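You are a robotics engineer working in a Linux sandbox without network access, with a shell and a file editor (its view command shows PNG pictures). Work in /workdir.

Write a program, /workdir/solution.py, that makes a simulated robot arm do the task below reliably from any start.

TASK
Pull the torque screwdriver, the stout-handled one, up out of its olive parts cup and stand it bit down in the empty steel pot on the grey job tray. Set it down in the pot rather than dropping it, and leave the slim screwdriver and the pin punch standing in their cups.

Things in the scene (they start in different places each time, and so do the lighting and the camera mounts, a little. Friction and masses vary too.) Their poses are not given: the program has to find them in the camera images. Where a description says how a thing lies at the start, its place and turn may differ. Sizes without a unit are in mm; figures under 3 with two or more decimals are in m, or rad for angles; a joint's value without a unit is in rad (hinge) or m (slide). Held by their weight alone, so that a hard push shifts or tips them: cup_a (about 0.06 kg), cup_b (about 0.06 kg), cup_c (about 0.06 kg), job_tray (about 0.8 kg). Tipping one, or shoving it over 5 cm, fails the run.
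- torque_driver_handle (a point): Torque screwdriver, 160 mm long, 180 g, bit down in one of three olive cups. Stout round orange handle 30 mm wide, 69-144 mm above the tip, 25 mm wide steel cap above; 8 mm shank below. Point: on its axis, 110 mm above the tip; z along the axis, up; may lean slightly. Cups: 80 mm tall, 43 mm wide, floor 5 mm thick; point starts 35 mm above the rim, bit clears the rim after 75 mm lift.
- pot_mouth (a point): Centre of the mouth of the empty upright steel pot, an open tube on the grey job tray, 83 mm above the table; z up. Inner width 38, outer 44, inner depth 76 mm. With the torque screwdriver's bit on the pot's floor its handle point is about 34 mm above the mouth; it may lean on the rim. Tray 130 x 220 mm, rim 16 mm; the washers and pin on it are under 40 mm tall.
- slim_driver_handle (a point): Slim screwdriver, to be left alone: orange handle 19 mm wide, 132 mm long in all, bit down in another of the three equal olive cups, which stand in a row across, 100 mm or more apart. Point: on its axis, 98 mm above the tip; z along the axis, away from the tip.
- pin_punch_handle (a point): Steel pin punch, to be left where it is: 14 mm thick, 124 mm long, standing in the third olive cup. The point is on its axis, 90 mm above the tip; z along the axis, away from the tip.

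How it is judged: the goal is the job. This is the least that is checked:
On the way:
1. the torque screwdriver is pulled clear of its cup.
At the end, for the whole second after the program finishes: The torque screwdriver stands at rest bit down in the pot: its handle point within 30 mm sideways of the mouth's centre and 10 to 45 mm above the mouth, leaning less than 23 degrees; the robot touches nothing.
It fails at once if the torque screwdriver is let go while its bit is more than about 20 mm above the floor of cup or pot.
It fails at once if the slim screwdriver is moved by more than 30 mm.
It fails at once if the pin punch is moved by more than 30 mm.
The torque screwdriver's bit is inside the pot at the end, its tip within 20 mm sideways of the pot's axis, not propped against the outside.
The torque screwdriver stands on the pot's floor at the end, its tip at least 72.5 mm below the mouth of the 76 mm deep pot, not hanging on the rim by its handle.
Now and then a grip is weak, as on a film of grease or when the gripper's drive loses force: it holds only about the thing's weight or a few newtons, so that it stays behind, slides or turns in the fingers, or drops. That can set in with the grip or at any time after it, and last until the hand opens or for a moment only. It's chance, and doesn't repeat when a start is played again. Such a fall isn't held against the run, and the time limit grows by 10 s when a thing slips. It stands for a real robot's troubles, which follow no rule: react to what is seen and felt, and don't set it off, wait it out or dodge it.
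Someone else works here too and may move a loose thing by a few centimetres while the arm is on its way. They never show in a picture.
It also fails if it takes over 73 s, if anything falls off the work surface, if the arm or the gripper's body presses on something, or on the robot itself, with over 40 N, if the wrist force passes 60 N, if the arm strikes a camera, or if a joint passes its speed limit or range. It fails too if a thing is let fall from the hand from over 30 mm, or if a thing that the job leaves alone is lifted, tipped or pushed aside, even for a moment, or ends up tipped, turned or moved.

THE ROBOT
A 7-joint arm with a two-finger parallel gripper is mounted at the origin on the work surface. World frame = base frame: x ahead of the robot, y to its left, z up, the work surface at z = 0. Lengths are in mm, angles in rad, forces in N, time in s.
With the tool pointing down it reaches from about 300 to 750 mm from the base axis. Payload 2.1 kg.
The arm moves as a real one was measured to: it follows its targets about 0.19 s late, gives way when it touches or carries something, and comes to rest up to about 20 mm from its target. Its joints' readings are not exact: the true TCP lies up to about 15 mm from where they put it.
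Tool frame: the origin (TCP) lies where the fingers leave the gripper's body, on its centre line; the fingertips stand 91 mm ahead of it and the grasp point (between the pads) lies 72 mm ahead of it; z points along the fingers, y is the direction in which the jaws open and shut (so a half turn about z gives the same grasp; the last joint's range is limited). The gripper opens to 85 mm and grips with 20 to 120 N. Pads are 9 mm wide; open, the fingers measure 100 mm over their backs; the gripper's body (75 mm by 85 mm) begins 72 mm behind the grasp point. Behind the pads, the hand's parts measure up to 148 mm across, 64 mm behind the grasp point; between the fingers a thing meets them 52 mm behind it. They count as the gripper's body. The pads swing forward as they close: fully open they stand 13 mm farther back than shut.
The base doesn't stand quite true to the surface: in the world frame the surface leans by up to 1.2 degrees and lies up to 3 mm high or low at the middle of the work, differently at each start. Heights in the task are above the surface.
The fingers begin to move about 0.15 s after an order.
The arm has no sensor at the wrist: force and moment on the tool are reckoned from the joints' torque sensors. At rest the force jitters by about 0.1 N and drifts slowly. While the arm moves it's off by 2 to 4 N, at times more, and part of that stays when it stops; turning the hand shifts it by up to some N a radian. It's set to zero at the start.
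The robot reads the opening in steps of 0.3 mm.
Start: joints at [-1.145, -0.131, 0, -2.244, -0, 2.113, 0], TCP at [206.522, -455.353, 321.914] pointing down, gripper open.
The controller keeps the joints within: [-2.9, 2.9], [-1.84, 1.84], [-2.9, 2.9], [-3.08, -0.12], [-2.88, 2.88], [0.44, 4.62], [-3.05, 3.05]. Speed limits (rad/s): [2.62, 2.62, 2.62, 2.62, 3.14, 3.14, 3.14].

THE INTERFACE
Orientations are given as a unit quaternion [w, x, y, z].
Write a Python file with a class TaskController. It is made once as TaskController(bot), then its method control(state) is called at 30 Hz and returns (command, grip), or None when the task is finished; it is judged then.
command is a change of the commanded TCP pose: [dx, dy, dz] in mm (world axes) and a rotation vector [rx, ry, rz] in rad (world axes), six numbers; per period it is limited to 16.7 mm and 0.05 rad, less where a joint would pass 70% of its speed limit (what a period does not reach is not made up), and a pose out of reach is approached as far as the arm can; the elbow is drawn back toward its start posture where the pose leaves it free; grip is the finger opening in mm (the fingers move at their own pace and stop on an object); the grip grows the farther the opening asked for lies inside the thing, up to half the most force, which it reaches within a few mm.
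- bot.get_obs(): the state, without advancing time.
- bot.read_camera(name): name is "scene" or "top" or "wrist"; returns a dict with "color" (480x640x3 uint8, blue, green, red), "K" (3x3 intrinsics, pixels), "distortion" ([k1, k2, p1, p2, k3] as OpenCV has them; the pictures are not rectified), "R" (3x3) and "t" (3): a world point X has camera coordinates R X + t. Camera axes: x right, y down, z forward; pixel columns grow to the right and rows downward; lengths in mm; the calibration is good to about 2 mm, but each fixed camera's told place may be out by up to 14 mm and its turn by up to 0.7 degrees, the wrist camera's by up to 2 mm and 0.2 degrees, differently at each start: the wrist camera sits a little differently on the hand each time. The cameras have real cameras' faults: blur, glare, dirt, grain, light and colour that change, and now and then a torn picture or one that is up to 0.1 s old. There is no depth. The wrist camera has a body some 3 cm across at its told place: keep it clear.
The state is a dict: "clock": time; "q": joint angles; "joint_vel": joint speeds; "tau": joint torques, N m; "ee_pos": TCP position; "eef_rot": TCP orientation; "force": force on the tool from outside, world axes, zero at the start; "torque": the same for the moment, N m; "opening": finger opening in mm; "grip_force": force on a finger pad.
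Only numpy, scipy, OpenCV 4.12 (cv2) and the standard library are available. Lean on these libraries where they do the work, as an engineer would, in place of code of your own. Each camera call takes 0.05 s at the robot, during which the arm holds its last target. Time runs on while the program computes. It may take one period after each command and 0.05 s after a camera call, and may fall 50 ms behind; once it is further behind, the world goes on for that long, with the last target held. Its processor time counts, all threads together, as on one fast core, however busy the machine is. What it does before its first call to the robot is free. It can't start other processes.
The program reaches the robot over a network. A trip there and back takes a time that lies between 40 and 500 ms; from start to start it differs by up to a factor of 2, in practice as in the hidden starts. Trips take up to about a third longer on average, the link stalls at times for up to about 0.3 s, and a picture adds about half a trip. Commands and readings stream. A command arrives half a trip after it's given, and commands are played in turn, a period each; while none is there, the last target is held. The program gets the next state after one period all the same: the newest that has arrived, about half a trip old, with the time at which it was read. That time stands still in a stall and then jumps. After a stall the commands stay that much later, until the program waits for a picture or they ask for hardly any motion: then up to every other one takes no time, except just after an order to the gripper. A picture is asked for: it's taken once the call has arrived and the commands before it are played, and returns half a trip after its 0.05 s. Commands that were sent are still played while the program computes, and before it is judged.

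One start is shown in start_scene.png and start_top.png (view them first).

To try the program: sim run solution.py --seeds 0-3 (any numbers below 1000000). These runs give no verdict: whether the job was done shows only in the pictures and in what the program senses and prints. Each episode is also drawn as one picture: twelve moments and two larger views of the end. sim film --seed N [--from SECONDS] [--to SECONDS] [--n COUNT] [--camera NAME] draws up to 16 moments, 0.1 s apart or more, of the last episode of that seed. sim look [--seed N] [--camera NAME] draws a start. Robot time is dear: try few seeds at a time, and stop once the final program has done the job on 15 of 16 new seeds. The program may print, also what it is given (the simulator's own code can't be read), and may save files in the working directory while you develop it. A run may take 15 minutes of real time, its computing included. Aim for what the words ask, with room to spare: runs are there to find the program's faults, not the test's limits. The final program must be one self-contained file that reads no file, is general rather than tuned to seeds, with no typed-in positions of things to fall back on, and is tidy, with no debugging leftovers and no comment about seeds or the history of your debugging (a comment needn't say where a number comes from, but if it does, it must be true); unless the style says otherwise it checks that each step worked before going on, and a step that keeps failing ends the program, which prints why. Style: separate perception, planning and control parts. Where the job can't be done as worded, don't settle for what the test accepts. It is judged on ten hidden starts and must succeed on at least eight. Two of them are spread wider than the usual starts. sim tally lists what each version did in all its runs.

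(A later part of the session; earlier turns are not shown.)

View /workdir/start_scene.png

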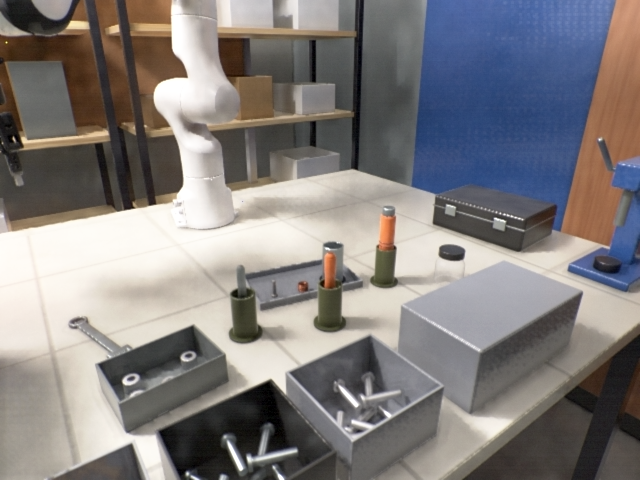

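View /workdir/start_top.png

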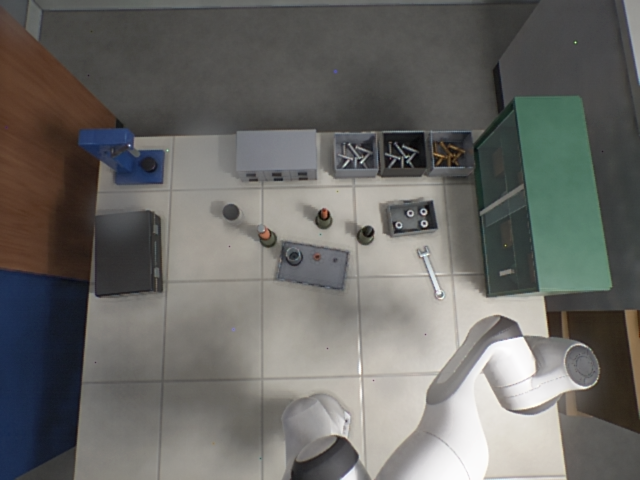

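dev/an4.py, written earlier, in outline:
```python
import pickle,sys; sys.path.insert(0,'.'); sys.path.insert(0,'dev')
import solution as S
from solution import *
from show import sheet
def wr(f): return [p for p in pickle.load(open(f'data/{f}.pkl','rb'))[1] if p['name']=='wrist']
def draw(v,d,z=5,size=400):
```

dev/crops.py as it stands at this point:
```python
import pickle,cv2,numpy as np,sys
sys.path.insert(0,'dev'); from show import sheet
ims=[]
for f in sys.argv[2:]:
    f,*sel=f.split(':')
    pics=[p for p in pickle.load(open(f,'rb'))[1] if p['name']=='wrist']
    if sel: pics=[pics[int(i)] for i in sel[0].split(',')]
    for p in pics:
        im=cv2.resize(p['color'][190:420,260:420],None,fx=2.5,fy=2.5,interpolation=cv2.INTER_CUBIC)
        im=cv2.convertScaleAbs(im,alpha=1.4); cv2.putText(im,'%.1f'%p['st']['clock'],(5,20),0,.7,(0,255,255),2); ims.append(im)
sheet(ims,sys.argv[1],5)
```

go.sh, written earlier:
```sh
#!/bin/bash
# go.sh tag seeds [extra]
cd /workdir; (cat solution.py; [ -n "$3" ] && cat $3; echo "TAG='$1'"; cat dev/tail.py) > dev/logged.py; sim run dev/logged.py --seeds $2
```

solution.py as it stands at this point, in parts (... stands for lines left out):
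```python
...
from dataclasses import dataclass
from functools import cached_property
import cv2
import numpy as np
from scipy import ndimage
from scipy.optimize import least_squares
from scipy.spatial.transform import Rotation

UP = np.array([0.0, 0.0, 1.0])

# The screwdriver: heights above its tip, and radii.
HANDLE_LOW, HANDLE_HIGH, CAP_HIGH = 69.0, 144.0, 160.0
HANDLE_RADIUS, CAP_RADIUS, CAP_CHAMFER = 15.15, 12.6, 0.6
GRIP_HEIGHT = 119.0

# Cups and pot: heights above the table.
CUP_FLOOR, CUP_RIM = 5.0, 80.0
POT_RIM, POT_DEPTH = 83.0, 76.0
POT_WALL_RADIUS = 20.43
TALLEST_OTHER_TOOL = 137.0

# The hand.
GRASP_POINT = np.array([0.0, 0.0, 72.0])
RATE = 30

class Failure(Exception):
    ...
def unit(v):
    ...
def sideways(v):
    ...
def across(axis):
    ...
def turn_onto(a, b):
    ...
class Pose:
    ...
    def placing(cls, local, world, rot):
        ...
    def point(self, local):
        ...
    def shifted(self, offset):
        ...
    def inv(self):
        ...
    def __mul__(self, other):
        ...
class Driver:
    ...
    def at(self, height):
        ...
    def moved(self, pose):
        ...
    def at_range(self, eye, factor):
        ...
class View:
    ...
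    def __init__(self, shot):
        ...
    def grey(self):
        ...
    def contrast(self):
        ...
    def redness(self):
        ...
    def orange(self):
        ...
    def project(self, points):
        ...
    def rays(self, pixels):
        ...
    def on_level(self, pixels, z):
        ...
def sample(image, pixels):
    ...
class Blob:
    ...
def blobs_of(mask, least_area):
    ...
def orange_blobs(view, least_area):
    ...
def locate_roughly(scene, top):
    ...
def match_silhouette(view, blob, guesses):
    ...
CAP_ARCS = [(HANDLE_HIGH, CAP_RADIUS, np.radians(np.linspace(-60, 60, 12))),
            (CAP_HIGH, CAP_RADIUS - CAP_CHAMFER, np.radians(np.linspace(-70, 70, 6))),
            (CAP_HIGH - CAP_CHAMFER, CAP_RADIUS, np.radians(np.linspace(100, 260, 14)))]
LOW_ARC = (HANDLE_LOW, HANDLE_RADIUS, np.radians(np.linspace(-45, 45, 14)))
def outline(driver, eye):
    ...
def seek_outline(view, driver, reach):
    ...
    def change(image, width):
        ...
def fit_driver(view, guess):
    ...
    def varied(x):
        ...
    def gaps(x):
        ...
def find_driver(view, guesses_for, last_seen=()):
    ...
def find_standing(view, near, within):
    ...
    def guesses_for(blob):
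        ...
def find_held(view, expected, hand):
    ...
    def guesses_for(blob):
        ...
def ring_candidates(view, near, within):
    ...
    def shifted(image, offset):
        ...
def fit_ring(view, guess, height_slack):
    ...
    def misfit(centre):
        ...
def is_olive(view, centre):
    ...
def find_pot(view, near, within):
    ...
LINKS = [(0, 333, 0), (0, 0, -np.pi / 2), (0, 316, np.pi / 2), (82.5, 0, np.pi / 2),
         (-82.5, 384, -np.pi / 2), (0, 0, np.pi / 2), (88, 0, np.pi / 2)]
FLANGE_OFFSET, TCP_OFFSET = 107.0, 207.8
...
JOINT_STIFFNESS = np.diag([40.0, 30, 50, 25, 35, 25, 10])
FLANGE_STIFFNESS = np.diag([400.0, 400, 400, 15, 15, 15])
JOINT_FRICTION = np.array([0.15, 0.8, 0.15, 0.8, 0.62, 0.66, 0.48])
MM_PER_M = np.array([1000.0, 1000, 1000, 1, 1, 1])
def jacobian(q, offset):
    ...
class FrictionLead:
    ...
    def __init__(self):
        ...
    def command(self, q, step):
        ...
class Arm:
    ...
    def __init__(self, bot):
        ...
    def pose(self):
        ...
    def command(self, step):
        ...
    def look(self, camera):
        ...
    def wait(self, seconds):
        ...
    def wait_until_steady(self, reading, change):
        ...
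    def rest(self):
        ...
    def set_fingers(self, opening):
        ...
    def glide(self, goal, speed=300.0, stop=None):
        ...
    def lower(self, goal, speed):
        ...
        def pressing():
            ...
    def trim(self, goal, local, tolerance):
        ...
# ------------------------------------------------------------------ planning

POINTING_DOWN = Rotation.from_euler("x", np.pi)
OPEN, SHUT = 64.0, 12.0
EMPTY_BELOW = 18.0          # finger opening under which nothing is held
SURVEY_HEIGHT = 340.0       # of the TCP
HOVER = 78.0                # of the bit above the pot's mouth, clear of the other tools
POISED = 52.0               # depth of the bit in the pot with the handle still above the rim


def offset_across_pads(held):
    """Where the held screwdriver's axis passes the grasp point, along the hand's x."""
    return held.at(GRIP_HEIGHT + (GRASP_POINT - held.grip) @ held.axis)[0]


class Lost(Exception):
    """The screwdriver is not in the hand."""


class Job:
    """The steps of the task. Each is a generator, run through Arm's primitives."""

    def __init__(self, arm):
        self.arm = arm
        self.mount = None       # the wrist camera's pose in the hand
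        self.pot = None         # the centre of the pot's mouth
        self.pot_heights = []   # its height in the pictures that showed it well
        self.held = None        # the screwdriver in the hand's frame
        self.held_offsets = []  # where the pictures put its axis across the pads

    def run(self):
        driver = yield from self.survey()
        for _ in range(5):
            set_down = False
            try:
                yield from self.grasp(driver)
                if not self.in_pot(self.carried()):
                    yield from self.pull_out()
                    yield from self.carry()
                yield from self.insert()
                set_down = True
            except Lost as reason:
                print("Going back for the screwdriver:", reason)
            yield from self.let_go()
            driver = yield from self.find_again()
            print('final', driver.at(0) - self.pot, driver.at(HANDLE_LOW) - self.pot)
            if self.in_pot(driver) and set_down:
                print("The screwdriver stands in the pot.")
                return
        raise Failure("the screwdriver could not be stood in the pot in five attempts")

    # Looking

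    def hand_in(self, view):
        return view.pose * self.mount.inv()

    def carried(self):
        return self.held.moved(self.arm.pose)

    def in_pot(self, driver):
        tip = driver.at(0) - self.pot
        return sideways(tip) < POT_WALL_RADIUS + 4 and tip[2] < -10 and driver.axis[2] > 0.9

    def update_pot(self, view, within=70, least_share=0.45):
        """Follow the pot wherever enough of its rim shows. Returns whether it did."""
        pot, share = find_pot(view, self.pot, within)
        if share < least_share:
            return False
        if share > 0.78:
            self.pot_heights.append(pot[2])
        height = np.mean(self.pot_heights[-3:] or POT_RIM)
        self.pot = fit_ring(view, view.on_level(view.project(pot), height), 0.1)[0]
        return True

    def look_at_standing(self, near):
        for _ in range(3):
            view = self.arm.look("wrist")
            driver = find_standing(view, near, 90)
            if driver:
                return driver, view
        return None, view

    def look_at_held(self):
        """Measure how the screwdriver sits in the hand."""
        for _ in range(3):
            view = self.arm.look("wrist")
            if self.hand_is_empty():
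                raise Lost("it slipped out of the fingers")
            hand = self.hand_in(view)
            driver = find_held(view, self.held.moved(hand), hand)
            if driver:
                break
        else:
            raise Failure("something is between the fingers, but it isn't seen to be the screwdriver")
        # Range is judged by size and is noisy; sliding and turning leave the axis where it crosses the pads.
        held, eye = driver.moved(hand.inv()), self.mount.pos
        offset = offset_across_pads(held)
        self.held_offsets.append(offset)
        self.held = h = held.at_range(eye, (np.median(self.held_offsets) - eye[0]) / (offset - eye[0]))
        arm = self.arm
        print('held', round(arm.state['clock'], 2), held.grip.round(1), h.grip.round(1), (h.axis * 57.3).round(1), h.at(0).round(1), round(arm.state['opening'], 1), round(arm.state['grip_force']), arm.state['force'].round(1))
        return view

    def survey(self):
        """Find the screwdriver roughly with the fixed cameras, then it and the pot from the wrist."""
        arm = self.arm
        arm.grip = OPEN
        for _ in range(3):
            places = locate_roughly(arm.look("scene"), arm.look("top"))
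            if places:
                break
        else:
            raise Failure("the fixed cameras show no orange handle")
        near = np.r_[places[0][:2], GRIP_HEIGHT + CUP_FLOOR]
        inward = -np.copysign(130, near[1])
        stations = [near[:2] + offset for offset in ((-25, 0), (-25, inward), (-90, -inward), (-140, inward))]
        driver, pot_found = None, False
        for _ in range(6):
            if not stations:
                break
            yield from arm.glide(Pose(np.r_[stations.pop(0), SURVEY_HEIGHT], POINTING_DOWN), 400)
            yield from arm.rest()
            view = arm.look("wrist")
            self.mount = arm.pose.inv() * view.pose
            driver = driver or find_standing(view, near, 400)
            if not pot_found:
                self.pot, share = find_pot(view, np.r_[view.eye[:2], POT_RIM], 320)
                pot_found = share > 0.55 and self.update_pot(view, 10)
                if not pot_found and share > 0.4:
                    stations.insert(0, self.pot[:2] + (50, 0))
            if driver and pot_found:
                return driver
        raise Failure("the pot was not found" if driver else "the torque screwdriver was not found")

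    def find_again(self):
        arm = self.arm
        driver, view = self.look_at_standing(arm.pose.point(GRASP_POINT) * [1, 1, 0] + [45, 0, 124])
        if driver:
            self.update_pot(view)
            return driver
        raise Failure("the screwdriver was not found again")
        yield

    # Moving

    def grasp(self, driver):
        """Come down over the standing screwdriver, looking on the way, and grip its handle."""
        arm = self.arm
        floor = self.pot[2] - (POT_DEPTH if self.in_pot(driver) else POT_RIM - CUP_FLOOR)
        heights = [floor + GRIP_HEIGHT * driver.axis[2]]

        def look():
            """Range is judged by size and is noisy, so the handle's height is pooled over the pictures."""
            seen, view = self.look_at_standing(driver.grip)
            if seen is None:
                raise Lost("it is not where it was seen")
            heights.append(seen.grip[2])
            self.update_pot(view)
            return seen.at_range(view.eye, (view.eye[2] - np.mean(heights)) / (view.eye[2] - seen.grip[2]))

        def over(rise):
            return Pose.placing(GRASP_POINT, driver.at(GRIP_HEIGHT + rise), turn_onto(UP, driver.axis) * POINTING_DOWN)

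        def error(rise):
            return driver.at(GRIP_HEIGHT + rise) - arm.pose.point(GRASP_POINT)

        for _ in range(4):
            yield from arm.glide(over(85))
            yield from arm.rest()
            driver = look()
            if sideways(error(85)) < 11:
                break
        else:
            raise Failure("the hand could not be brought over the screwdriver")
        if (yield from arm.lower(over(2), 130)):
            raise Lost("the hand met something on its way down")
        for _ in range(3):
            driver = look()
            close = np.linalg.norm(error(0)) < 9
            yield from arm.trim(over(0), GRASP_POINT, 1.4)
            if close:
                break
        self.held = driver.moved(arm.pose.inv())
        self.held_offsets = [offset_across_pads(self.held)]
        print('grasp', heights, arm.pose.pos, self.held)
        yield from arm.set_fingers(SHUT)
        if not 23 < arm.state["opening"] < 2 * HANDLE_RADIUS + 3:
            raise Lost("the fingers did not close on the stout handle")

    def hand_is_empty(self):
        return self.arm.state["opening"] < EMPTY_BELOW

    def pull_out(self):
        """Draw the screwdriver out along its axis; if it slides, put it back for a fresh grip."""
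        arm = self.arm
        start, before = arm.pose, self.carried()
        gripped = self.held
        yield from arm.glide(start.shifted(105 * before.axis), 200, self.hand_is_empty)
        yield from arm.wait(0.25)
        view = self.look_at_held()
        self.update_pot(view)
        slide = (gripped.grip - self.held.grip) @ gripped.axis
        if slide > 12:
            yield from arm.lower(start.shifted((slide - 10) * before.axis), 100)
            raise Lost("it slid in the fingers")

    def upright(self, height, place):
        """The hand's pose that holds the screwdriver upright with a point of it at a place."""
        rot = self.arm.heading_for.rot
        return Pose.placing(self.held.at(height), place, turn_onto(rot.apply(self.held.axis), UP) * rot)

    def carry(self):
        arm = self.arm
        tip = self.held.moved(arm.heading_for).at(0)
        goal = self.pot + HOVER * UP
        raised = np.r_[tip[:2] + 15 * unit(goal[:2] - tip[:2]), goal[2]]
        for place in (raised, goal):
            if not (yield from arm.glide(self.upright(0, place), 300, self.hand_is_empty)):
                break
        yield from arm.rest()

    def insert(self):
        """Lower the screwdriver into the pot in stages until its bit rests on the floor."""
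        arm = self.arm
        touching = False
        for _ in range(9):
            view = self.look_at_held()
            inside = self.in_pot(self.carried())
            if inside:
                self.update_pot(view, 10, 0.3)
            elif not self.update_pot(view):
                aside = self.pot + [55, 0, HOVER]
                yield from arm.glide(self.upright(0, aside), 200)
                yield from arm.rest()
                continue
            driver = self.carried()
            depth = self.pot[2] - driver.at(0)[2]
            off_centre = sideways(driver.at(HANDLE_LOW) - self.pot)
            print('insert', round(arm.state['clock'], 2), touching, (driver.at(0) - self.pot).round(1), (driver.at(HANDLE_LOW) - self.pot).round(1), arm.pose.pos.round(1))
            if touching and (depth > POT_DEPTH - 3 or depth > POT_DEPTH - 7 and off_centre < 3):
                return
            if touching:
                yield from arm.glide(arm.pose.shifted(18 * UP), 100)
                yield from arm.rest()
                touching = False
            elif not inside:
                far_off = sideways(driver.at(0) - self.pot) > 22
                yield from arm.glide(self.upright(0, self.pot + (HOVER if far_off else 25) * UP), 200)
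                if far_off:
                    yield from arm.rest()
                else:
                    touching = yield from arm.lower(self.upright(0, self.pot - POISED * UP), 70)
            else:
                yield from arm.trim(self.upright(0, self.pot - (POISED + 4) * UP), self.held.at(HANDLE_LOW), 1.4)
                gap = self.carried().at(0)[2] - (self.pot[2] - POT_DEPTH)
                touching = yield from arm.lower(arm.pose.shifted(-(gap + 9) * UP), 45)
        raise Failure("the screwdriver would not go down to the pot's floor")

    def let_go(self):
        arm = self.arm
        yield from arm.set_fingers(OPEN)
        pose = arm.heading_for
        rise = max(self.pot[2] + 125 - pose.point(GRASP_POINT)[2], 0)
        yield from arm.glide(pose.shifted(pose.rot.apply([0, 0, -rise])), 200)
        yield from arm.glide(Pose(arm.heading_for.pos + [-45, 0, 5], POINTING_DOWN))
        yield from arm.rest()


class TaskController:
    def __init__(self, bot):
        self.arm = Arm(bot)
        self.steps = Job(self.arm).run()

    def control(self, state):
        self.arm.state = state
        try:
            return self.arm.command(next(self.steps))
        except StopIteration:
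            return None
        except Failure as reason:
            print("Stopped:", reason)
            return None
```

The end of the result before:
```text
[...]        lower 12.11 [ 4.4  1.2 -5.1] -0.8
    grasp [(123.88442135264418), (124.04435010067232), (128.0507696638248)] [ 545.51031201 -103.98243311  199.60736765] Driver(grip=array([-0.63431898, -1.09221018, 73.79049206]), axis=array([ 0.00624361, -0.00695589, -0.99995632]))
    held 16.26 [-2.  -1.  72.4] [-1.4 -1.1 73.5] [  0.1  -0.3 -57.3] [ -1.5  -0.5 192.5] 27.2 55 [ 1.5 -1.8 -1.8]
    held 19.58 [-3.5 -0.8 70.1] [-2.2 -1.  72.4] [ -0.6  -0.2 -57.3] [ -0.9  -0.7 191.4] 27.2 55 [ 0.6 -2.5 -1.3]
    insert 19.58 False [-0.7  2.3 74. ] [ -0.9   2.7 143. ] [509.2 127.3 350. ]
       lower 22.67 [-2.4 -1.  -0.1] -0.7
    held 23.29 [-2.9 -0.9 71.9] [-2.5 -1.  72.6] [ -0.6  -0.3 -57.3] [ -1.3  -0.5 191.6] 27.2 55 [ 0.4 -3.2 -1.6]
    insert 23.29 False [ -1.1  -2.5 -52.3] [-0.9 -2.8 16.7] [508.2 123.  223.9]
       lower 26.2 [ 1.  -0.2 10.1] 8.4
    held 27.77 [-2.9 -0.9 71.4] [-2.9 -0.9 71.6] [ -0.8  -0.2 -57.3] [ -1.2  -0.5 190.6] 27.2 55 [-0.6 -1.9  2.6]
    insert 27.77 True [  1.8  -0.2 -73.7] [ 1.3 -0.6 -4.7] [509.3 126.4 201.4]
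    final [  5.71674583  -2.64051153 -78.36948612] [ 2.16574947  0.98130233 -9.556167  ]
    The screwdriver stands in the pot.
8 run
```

```bash
cd /workdir; cat > dev/an11.py <<'E'
import sys,glob; sys.path.insert(0,'dev')
from an4 import *
def tri(E,D):
    A=sum(np.eye(3)-np.outer(d,d) for d in D); b=sum((np.eye(3)-np.outer(d,d))@e for e,d in zip(E,D)); return np.linalg.solve(A,b)
R=[];Q=[]
for f in sorted(glob.glob('data/[cd]_*.pkl')):
  f=f[5:-4]; E=[];D=[];Z=[];PE=[];PD=[];PZ=[];got=False
  for i,p in enumerate(wr(f)):
    v=View(p); st=p['st']
    if st['opening']<40: got=True
    if not got:
        d=find_standing(v,np.r_[st['ee_pos'][:2],124],90)
        if d: E.append(v.eye);D.append(unit(d.at(150)-v.eye));Z.append(d.at(150)[2])
    c,s=find_pot(v,np.r_[v.eye[:2],83],300)
    if s>.75: PE.append(v.eye);PD.append(unit(c-v.eye));PZ.append(c[2])
  X=tri(E,D); print(f,'drv',round(X[2]-31,1),[(int(e[2]),round(float(z-X[2]),1)) for e,z in zip(E,Z)]); R+=[(e[2],z-X[2],X[2]-31) for e,z in zip(E,Z)]
  if len(PE)>2: X=tri(PE,PD); print('        pot',round(X[2],1),[(int(np.linalg.norm(e-X)),round(float(z-X[2]),1)) for e,z in zip(PE,PZ)])
R=np.array(R)
for lo,hi in((0,300),(300,380),(380,500)): m=(R[:,0]>lo)&(R[:,0]<hi); print(lo,R[m,1].mean(),R[m,1].std(),R[m,2].mean())
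E
python3 dev/an11.py; grep saved log_d.txt; f=($(grep saved log_d.txt | awk '{print $2}')); python3 dev/crops.py pics/a.png ${f[3]}:1,2,3,4,5 ${f[4]}:1,2,3,4,5 ${f[6]}:2,3,4,5,6
```

View /workdir/pics/a.png

```text
c_25768 drv 132.8 [(417, -21.0), (353, -15.8), (359, -16.9), (275, -5.3), (283, -8.9)]
c_29162 drv 130.8 [(414, -14.9), (356, -12.7), (273, -0.6), (285, -2.7)]
        pot 84.5 [(365, -1.6), (319, -2.7), (346, -2.3), (356, 1.0), (344, 1.2)]
c_29412 drv 127.4 [(419, -1.2), (364, -0.8), (283, 2.7)]
        pot 81.8 [(366, 6.3), (390, 4.5), (357, 1.8)]
c_29800 drv 134.7 [(415, -12.3), (363, -11.9), (281, -6.1)]
c_30357 drv 125.5 [(418, -6.1), (416, 0.8), (368, -3.8), (362, -3.2), (279, -2.3)]
c_32282 drv 129.2 [(416, -3.6), (366, -3.3), (284, -0.1)]
        pot 85.0 [(326, 2.6), (352, 3.3), (349, -0.4)]
d_25629 drv 127.8 [(356, -9.3), (272, -5.5)]
        pot 80.8 [(399, 0.2), (278, -2.4), (305, -2.2), (359, -1.4)]
d_27215 drv 123.2 [(416, -3.3), (357, -4.1), (277, 3.0)]
        pot 82.2 [(356, 5.0), (296, 2.6), (224, 3.1), (326, 3.6), (364, 1.8)]
d_27237 drv 128.6 [(415, -10.1), (361, -8.3), (280, -3.0)]
d_27692 drv 134.5 [(417, -15.4), (360, -10.6), (269, -6.6)]
d_28604 drv 135.8 [(418, -9.0), (364, -11.5), (278, -10.1)]
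d_30257 drv 133.9 [(416, -23.2), (345, -15.7), (268, -4.1)]
        pot 86.5 [(340, -8.6), (321, -8.4), (352, -1.3)]
d_30261 drv 130.2 [(416, -11.1), (356, -7.4), (277, -2.9)]
        pot 98.4 [(318, -18.9), (259, -13.7), (181, -12.8), (287, -15.3), (341, -11.7)]
d_31663 drv 150.8 [(418, -36.2), (351, -31.9)]
        pot 86.2 [(346, -9.2), (294, -9.1), (307, -7.0), (347, -2.3)]
0 -3.4979730792108437 3.6589816822285046 130.5253652604957
300 -10.441792524078894 7.3378128959257145 131.45723558585468
380 -11.901950335129769 9.605442690931282 131.62670886666962
    saved data/d_25629.pkl
    saved data/d_27215.pkl
    saved data/d_27237.pkl
    saved data/d_30257.pkl
    saved data/d_31663.pkl
    saved data/d_30261.pkl
    saved data/d_28604.pkl
    saved data/d_27692.pkl
```

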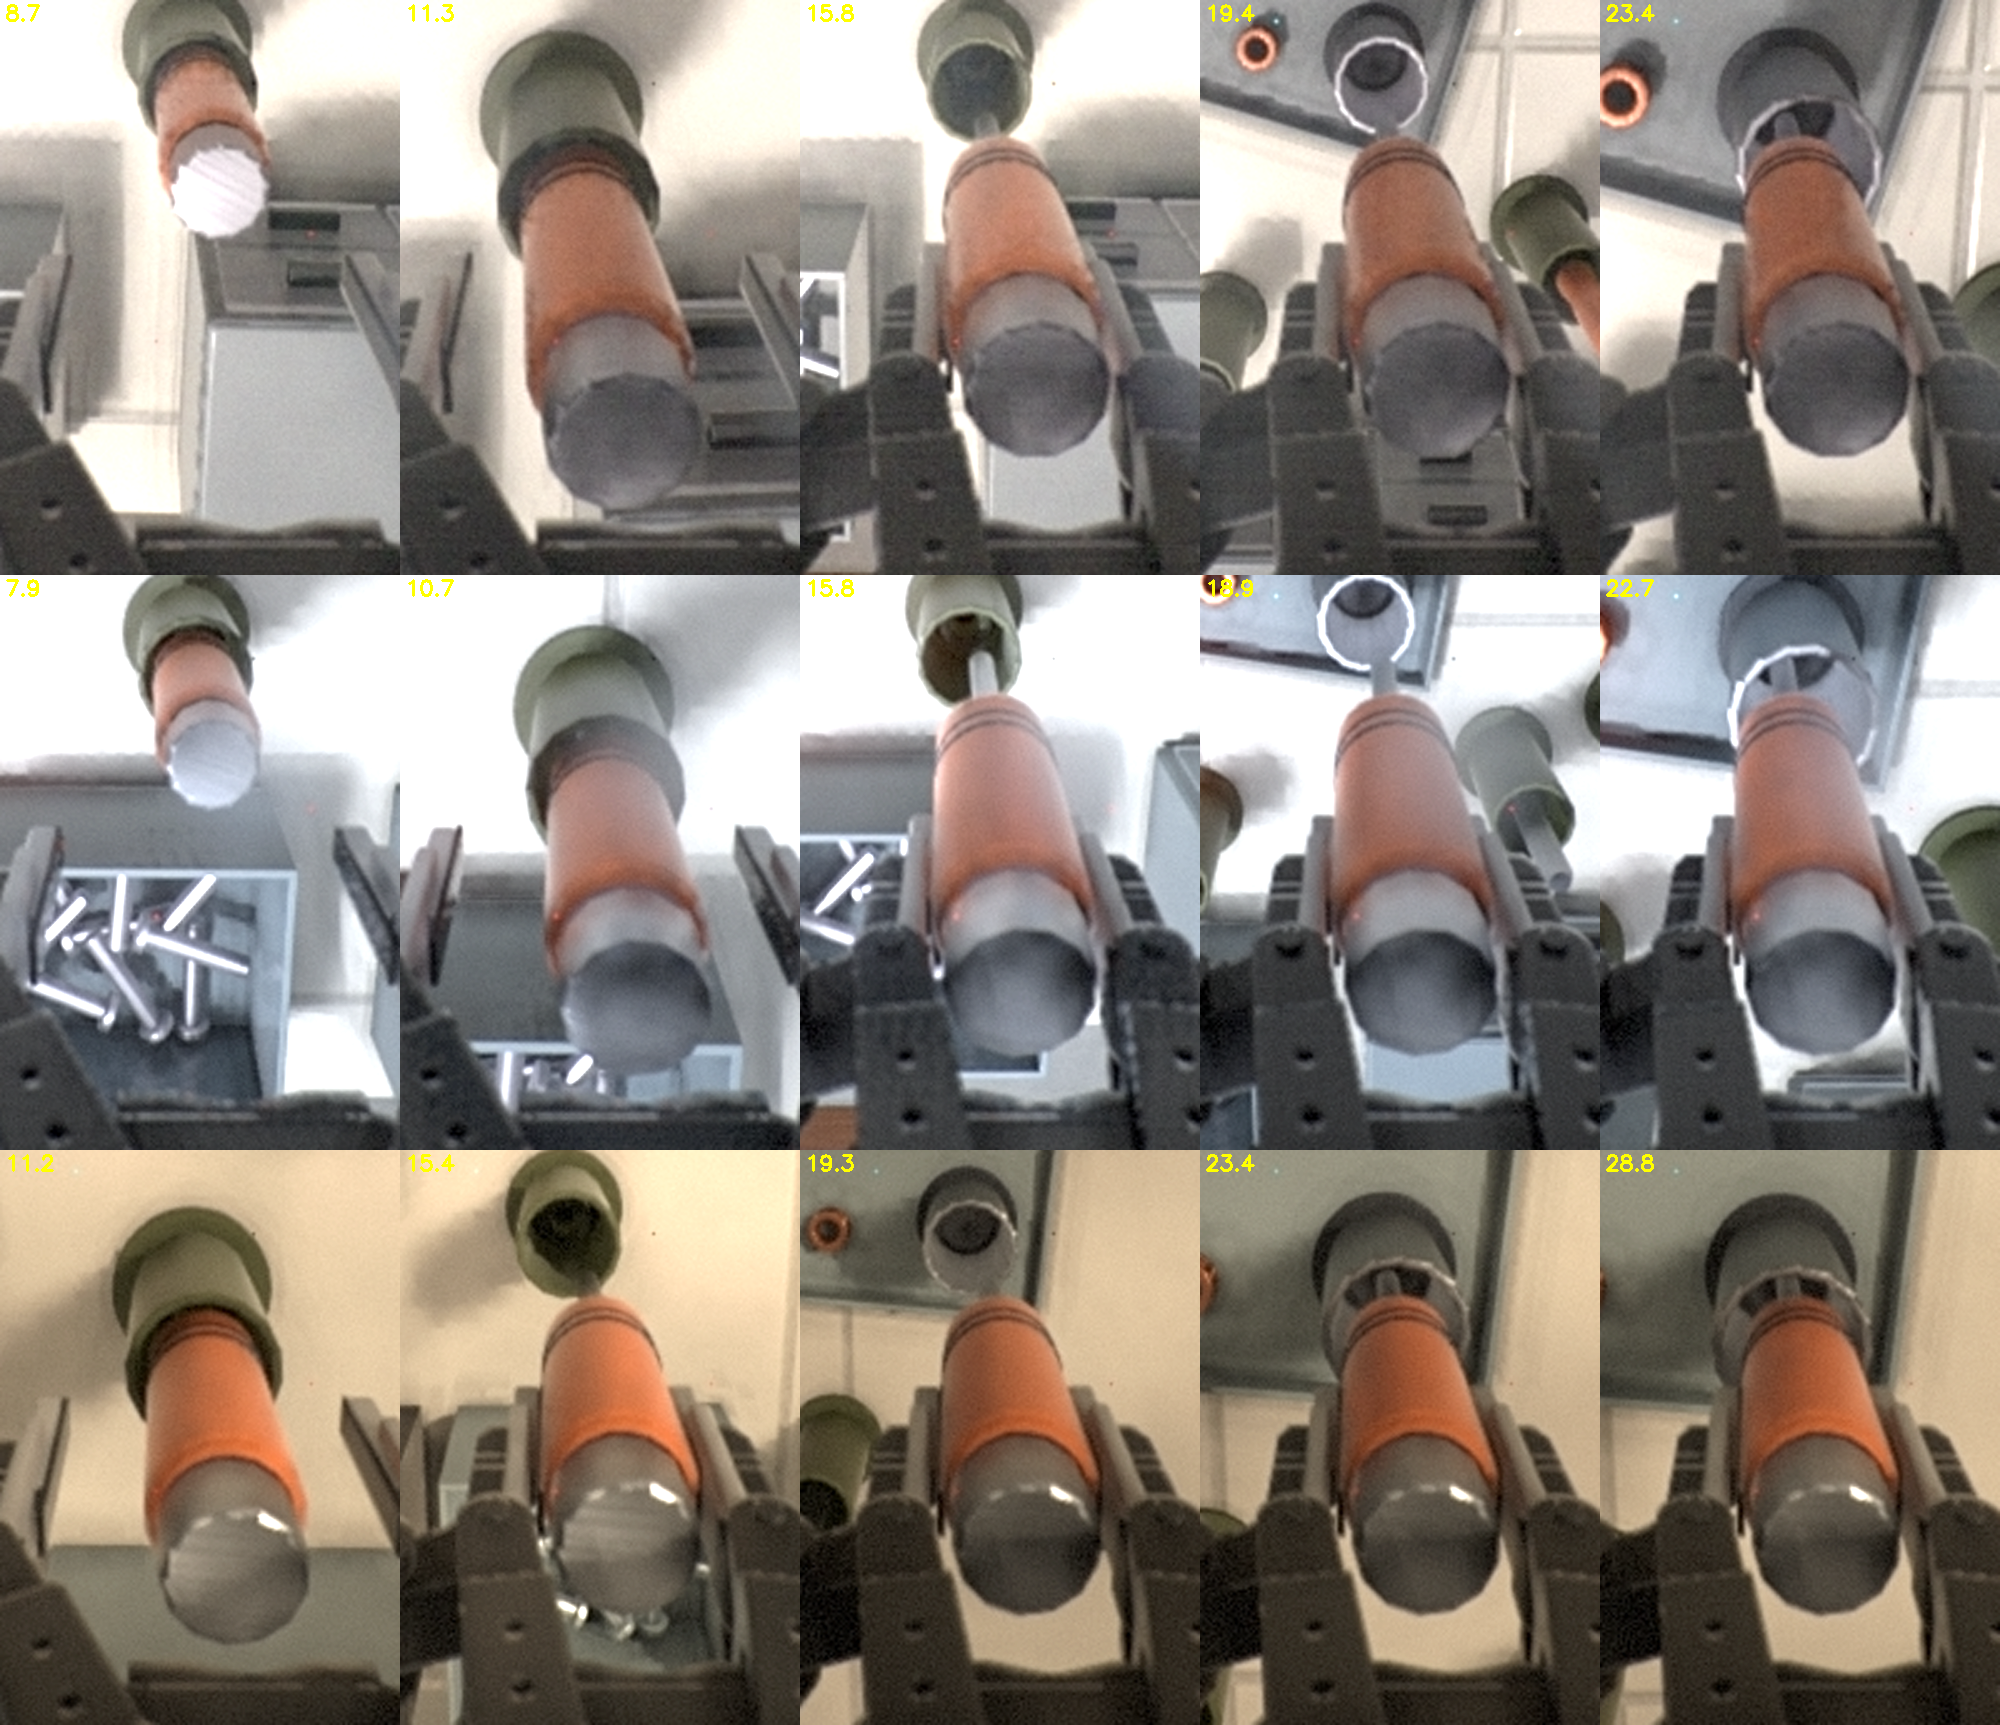

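```bash
cd /workdir; python3 - <<'E'
s=open('solution.py').read()
def rep(a,b):
    global s
    assert s.count(a)==1,a
    s=s.replace(a,b)
def between(a,b,new):
    global s
    i=s.index(a); j=s.index(b,i); s=s[:i]+new+s[j:]
rep("15.15, 12.6, 0.6","15.0, 12.5, 0.6")
rep("POT_WALL_RADIUS = 20.43","POT_WALL_RADIUS = 20.3     # of the bright line along the rim")
between("class Job:","class TaskController",'''class Job:
    """The steps of the task. Those that move are generators, built on Arm's primitives."""

    def __init__(self, arm):
        self.arm = arm
        self.mount = None           # the wrist camera's pose in the hand
        self.pot = None             # the centre of the pot's mouth
        self.seen_heights = []      # its height in the pictures that showed it well
        self.felt_height = None     # its height reckoned from the bit on the cup's floor
        self.held = None            # the screwdriver in the hand's frame

    def run(self):
        driver = yield from self.survey()
        cup = driver.grip
        for _ in range(5):
            set_down = False
            try:
                yield from self.grasp(driver)
                if not self.in_pot(self.carried()):
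                    yield from self.pull_out()
                    yield from self.carry()
                yield from self.insert()
                set_down = True
            except Lost as reason:
                print("Going back for the screwdriver:", reason)
            left_at = self.arm.pose.point(GRASP_POINT)
            yield from self.let_go()
            driver = yield from self.find_again([left_at, self.pot, cup])
            print('final', (driver.at(0) - self.pot).round(1), (driver.at(HANDLE_LOW) - self.pot).round(1))
            if self.in_pot(driver) and set_down:
                print("The screwdriver stands in the pot.")
                return
            if self.in_pot(driver) and self.arm.state["clock"] > LAST_REGRASP:
                raise Failure("the screwdriver slipped into the pot, and no time is left to seat it by hand")
        raise Failure("the screwdriver could not be stood in the pot in five attempts")

    # What is known of the scene

    def carried(self):
        return self.held.moved(self.arm.pose)

    def hand_is_empty(self):
        return self.arm.state["opening"] < EMPTY_BELOW

    def in_pot(self, driver):
        tip = driver.at(0) - self.pot
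        return sideways(tip) < POT_WALL_RADIUS + 4 and tip[2] < -10 and driver.axis[2] > 0.9

    def pot_height(self):
        seen = np.mean(self.seen_heights[-2:] or POT_RIM)
        return seen if self.felt_height is None else 0.3 * seen + 0.7 * self.felt_height

    def update_pot(self, view, within=70, least_share=0.45):
        """Follow the pot wherever enough of its rim shows. Returns whether it did."""
        pot, share = find_pot(view, self.pot, within)
        if share < least_share:
            return False
        if share > 0.78:
            self.seen_heights.append(pot[2])
        self.pot = fit_ring(view, view.on_level(view.project(pot), self.pot_height()), 0.1)[0]
        return True

    def look_at_standing(self, near):
        for _ in range(2):
            view = self.arm.look("wrist")
            driver = find_standing(view, near, 90)
            if driver:
                break
        return driver, view

    def look_at_held(self, fresh_grip=False):
        """Measure how the screwdriver sits in the hand. Returns the picture and how far it has slid out."""
        for _ in range(4):
            view = self.arm.look("wrist")
            if self.hand_is_empty():
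                raise Lost("it slipped out of the fingers")
            hand = view.pose * self.mount.inv()
            driver = find_held(view, self.held.moved(hand), hand)
            if driver:
                break
        else:
            raise Failure("something is between the fingers, but it isn't seen to be the screwdriver")
        # Range is judged by size and is noisy, but a slip leaves the axis where it crosses the pads.
        before, held, eye = self.held, driver.moved(hand.inv()), self.mount.pos
        raw = held
        known, seen = offset_across_pads(before), offset_across_pads(held)
        known = (known + seen) / 2 if fresh_grip else known
        self.held = h = held.at_range(eye, (known - eye[0]) / (seen - eye[0]))
        arm = self.arm
        print('held', round(arm.state['clock'], 2), raw.grip.round(1), h.grip.round(1), (h.axis * 57.3).round(1), h.at(0).round(1), round(arm.state['opening'], 1), round(arm.state['grip_force']), arm.state['force'].round(1))
        return view, (before.grip - self.held.grip) @ before.axis

    # Finding

    def look_from(self, station):
        yield from self.arm.glide(Pose(np.r_[station, SURVEY_HEIGHT], POINTING_DOWN), 400)
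        yield from self.arm.rest()
        return self.arm.look("wrist")

    def survey(self):
        """Find the screwdriver roughly with the fixed cameras, then it and the pot from the wrist."""
        arm = self.arm
        arm.grip = OPEN
        for _ in range(3):
            places = locate_roughly(arm.look("scene"), arm.look("top"))
            if places:
                break
        else:
            raise Failure("the fixed cameras show no orange handle")
        near = np.r_[places[0][:2], GRIP_HEIGHT + CUP_FLOOR]
        inward = -np.copysign(130, near[1])
        stations = [near[:2] + offset for offset in
                    ((-25, 0), (-25, inward), (-90, -inward), (-140, inward), (-60, 2 * inward), (40, 0))]
        driver, pot_found = None, False
        for _ in range(len(stations)):
            view = yield from self.look_from(stations.pop(0))
            self.mount = arm.pose.inv() * view.pose
            driver = driver or find_standing(view, near, 400)
            if not pot_found:
                self.pot, share = find_pot(view, np.r_[view.eye[:2], POT_RIM], 320)
                pot_found = share > 0.55 and self.update_pot(view, 10)
                if not pot_found and share > 0.4:
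                    stations.insert(0, self.pot[:2] + (50, 0))
            if driver and pot_found:
                return driver
        raise Failure("the pot was not found" if driver else "the torque screwdriver was not found")

    def find_again(self, places):
        """The screwdriver standing at one of the places, the first of which is in view."""
        for index, place in enumerate(places):
            if index:
                yield from self.arm.glide(Pose(np.r_[place[:2] - (40, 0), SURVEY_HEIGHT], POINTING_DOWN))
                yield from self.arm.rest()
            driver, view = self.look_at_standing(np.r_[place[:2], self.pot[2] - POT_DEPTH + GRIP_HEIGHT])
            if driver:
                self.update_pot(view)
                return driver
        raise Failure("the screwdriver stands neither in its cup nor in the pot; it seems to have fallen")

    # Handling

    def grasp(self, driver):
        """Come down over the standing screwdriver, looking on the way, and grip its handle."""
        arm = self.arm
        floor = self.pot[2] - (POT_DEPTH if self.in_pot(driver) else POT_RIM - CUP_FLOOR)
        heights, weights = [floor + GRIP_HEIGHT * driver.axis[2]], [0.3]

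        def look():
            """Range is judged by size, so the handle's height is pooled, the nearest pictures counting most."""
            seen, view = self.look_at_standing(driver.grip)
            if seen is None:
                raise Lost("it is not where it was seen")
            self.update_pot(view)
            heights.append(seen.grip[2])
            weights.append((170 / np.linalg.norm(seen.grip - view.eye)) ** 4)
            drop = view.eye[2] - np.average(heights, weights=weights)
            return seen.at_range(view.eye, drop / (view.eye[2] - seen.grip[2]))

        def over(rise):
            rot = turn_onto(UP, driver.axis) * POINTING_DOWN
            return Pose.placing(GRASP_POINT, driver.at(GRIP_HEIGHT + rise), rot)

        def error(rise):
            return driver.at(GRIP_HEIGHT + rise) - arm.pose.point(GRASP_POINT)

        for _ in range(4):
            yield from arm.glide(over(88))
            yield from arm.rest()
            driver = look()
            if sideways(error(88)) < 11:
                break
        else:
            raise Failure("the hand could not be brought over the screwdriver")
        if (yield from arm.lower(over(4), 130)):
            raise Lost("the hand met something on its way down")
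        for _ in range(3):
            driver = look()
            close = np.linalg.norm(error(0)) < 9
            yield from arm.trim(over(0), GRASP_POINT, 1.3)
            if close:
                break
        self.held = driver.moved(arm.pose.inv())
        print('grasp', np.round(heights, 1), arm.pose.pos.round(1), self.held.grip.round(1))
        yield from arm.set_fingers(SHUT)
        if not 23 < arm.state["opening"] < 2 * HANDLE_RADIUS + 3:
            raise Lost("the fingers did not close on the stout handle")
        self.look_at_held(fresh_grip=True)
        arm.heading_for = arm.pose

    def pull_out(self):
        """Draw the screwdriver out along its axis; if it slides, put it back for a fresh grip."""
        arm = self.arm
        start, standing = arm.pose, self.carried()
        if self.felt_height is None:
            self.felt_height = standing.at(0)[2] + POT_RIM - CUP_FLOOR
        yield from arm.glide(start.shifted(105 * standing.axis), 200, self.hand_is_empty)
        yield from arm.wait(0.25)
        view, slide = self.look_at_held()
        self.update_pot(view)
        if slide > 5:
            yield from arm.lower(start.shifted((slide - 9) * standing.axis), 120)
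            raise Lost("it slid in the fingers")

    def upright(self, tip):
        """The hand's pose that holds the screwdriver upright with its tip at a place."""
        rot = self.arm.heading_for.rot
        return Pose.placing(self.held.at(0), tip, turn_onto(rot.apply(self.held.axis), UP) * rot)

    def carry(self):
        arm = self.arm
        tip = self.held.moved(arm.heading_for).at(0)
        goal = self.pot + HOVER * UP
        raised = np.r_[tip[:2] + 15 * unit(goal[:2] - tip[:2]), goal[2]]
        for place in (raised, goal):
            if not (yield from arm.glide(self.upright(place), 300, self.hand_is_empty)):
                break
        yield from arm.rest()

    def insert(self):
        """Lower the screwdriver into the pot, looking between stages, until its bit rests on the floor."""
        arm = self.arm
        touching, stopped_at = False, np.inf
        for _ in range(10):
            view, slide = self.look_at_held()
            inside = self.in_pot(self.carried())
            if inside:
                self.update_pot(view, 10, 0.3)
            elif not self.update_pot(view):
                # The handle may hide a pot that has been moved.
                yield from arm.glide(self.upright(self.pot + (55, 0, HOVER)), 200)
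                yield from arm.rest()
                continue
            driver = self.carried()
            depth = self.pot[2] - driver.at(0)[2]
            print('insert', round(arm.state['clock'], 2), touching, (driver.at(0) - self.pot).round(1), (driver.at(HANDLE_LOW) - self.pot).round(1), np.round([*self.seen_heights, self.felt_height], 1))
            if inside and (touching or slide < -3):
                # A handle that is centred can't be on the rim, whatever the depth is reckoned to be.
                centred = sideways(driver.at(HANDLE_LOW) - self.pot) < 3
                if depth > POT_DEPTH - 3.3 or (centred and depth > 60 and abs(depth - stopped_at) < 2):
                    return
                stopped_at = depth
            if touching:
                yield from arm.glide(arm.pose.shifted(18 * UP), 100)
                yield from arm.rest()
                touching = False
            elif inside:
                poised = self.upright(self.pot - (POISED + 4) * UP)
                yield from arm.trim(poised, self.held.at(HANDLE_LOW), 1.3)
                gap = self.carried().at(0)[2] - (self.pot[2] - POT_DEPTH)
                touching = yield from arm.lower(arm.pose.shifted(-(gap + 11) * UP), 45)
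            elif sideways(driver.at(0) - self.pot) > 22:
                yield from arm.glide(self.upright(self.pot + (HOVER - 20) * UP), 200)
                yield from arm.rest()
            else:
                yield from arm.glide(self.upright(self.pot + 25 * UP), 200)
                touching = yield from arm.lower(self.upright(self.pot - POISED * UP), 70)
        raise Failure("the screwdriver would not go down to the pot's floor")

    def let_go(self):
        """Open the hand, draw it off along the fingers, and step back for a slanting view."""
        arm = self.arm
        yield from arm.set_fingers(OPEN)
        pose = arm.heading_for
        rise = max(self.pot[2] + 125 - pose.point(GRASP_POINT)[2], 0)
        yield from arm.glide(pose.shifted(pose.rot.apply([0, 0, -rise])), 200)
        above = arm.heading_for.point(GRASP_POINT) + (-45, 0, 5)
        yield from arm.glide(Pose.placing(GRASP_POINT, above, POINTING_DOWN))
        yield from arm.rest()


''')
rep("POISED = 52.0 ","LAST_REGRASP = 58.0         # s; a later start would overrun the time allowed\nPOISED = 52.0 ")
open('solution.py','w').write(s)
E
cat > dev/sum.sh <<'E'
grep -v -e '   drv' -e '   pot' -e trim -e printed -e drawn $1 | sed 's/np.float64//g; s/peaks.*limit)//'
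E
cat > dev/off.py <<'E'
# test: first attempt deliberately off-centre so that the handle meets the rim
_up=Job.upright; _n=[0]
def _u(self,tip):
    if abs(tip[2]-(self.pot[2]-POISED-4))<.01:
        _n[0]+=1
        if _n[0]==1: tip=tip+[0,7,0]
    return _up(self,tip)
Job.upright=_u
E
dev/go.sh e 17 dev/off.py > log_e0.txt; sh dev/sum.sh log_e0.txt;  dev/go.sh e 14-15 > log_e.txt; sh dev/sum.sh log_e.txt
```

```text
seed 17: ran (35.0 s, 1.3 s of it while the program computed)
  : {'wrist_N': 10.55, 'joint_speed': 0.39}
       lower 10.39 [-1.5  0.5 -1.5] 2.8
    grasp [122.5 126.2 129.3] [ 680.8 -164.5  200.6] [-0.6 -0.2 72.9]
    held 14.0 [-1.6 -0.  71.7] [-1.2 -0.1 72.4] [ -0.8  -0.1 -57.3] [6.000e-01 1.000e-01 1.914e+02] 28.2 59 [-1.8 -1.3  1.8]
    held 15.86 [-1.7  0.  70.3] [-1.3 -0.  70.9] [ -2.1   0.3 -57.3] [  3.   -0.6 189.8] 28.2 59 [-0.6 -1.2 -1.2]
    held 19.82 [-1.1 -0.1 71.6] [-1.3 -0.1 71.3] [ -2.    0.4 -57.3] [  2.8  -0.9 190.2] 28.2 59 [-1.3  0.3 -0.4]
    insert 19.82 False [-4.6  5.5 73.7] [ -4.    4.5 142.6] [81.5 87.5]
       lower 22.99 [-0.7  0.3 -1. ] 1.3
    held 23.81 [-1.1 -0.2 71.8] [-1.2 -0.2 71.7] [ -1.5   0.5 -57.3] [  2.   -1.2 190.6] 28.2 59 [-1.1 -0.4  1. ]
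    insert 23.81 False [  0.4   0.1 -53.4] [ 0.7 -1.  15.6] [81.5 87.5]
       lower 27.08 [ 0.6 -2.8 13.2] 9.5
    held 29.07 [-1.  -0.1 71.8] [-1.2 -0.1 71.4] [ -1.9   0.1 -57.3] [  2.8  -0.4 190.3] 28.2 60 [-0.8 -1.4  2.4]
    insert 29.07 True [  1.7   4.1 -73.4] [ 1.1  3.3 -4.4] [81.5 87.5]
    final [  2.7   5.1 -79.5] [  3.4  -3.8 -11.1]
    The screwdriver stands in the pot.
    saved data/e_28604.pkl
1 run
seed 14: ran (35.31 s, 1.48 s of it while the program computed)
  : {'wrist_N': 7.14, 'joint_speed': 0.36}
       lower 10.53 [-1.6  1.7 -1.8] 2.0
    grasp [121.2 120.1 128.2] [709.7 -18.1 196.6] [ 0.4 -0.7 70.5]
    held 15.38 [-1.7 -1.1 68.9] [-0.8 -1.3 70.6] [  0.1  -0.3 -57.3] [ -1.   -0.6 189.6] 27.5 58 [-0.3  0.9 -0. ]
    held 17.26 [-2.4 -1.1 67.7] [-1.  -1.3 70.1] [ -0.3  -0.4 -57.3] [ -0.5  -0.5 189.1] 27.5 58 [ 0.6  1.2 -3. ]
    held 20.73 [-1.4 -1.1 69.4] [-1.1 -1.2 70. ] [  0.2   0.1 -57.3] [ -1.5  -1.4 189. ] 27.5 58 [ 0.2  0.9 -2.3]
    insert 20.73 False [-4.1 -0.6 72.9] [ -2.6  -0.3 141.9] [80.3 80.7 87.6 85.8]
       lower 23.93 [-1.5 -2.4 -0.5] 0.7
    held 24.6 [-3.1 -0.7 66.7] [-1.4 -1.  69.7] [ -0.4  -0.1 -57.3] [ -0.5  -0.8 188.7] 27.5 58 [ 0.5  0.4 -1.7]
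    insert 24.6 False [  2.4  -5.6 -52.1] [ 1.2 -5.5 16.9] [80.3 80.7 87.6 85.8]
       lower 27.75 [ 0.5 -0.4  8.8] 6.3
    held 29.45 [-3.1 -0.6 66.6] [-1.7 -0.9 69.1] [ -0.6  -0.5 -57.3] [-5.000e-01  1.000e-01  1.881e+02] 27.5 58 [ 0.2 -0.   1.3]
    insert 29.45 True [  2.4  -1.  -77.4] [ 0.7 -0.4 -8.5] [80.3 80.7 87.6 85.8]
    final [  5.1   0.2 -82.1] [  1.4  -1.1 -13.2]
    The screwdriver stands in the pot.
    saved data/e_30257.pkl
seed 15: ran (33.75 s, 1.52 s of it while the program computed)
  : {'wrist_N': 5.87, 'joint_speed': 0.33}
       lower 9.92 [-1.7  0.4 -1.4] -0.5
    grasp [120.1 112.3 126. ] [ 708.2 -116.7  195.3] [ 0.1 -0.2 72.1]
    held 14.96 [-5.5  1.4 66.7] [-2.9  1.  71.3] [  5.1   0.5 -57.1] [-13.4   0.  189.8] 27.5 57 [-1.6 -0.5  1.3]
    held 16.64 [-5.2  1.3 67.7] [-3.   1.  71.7] [  4.4   0.8 -57.1] [-12.2  -0.7 190.4] 27.5 57 [-2.8 -0.6 -1.7]
    held 19.91 [-5.4  1.6 66.6] [-3.   1.2 70.9] [  4.8   1.2 -57.1] [-12.8  -1.4 189.5] 27.5 57 [-2.3  0.2  0. ]
    insert 19.91 False [-6.5  8.2 76.6] [ -5.4   6.5 145.6] [79.1 79.2 81.1 86.  83.4]
       lower 23.08 [-1.7 -0.7 -0.3] 0.2
    held 23.68 [-4.1  1.1 69.8] [-3.   1.  71.7] [  4.9   0.6 -57.1] [-13.1  -0.2 190.2] 27.5 57 [-3.3  0.1  0.8]
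    insert 23.68 False [  1.  -5. -53.] [ 0.8 -4.4 16. ] [79.1 79.2 81.1 86.  83.4]
       lower 26.62 [ 1.  -0.8 10. ] 6.2
    held 28.29 [-4.8  1.2 68.6] [-3.1  0.9 71.7] [  4.5   0.7 -57.1] [-12.4  -0.6 190.3] 27.5 58 [-2.6  1.2  2.1]
    insert 28.29 True [  3.5  -0.4 -76.8] [ 2.2  0.  -7.9] [79.1 79.2 81.1 86.  83.4]
    final [  9.3  -4.3 -78.5] [ 2.5 -1.5 -9.9]
    The screwdriver stands in the pot.
    saved data/e_31663.pkl
2 run
```

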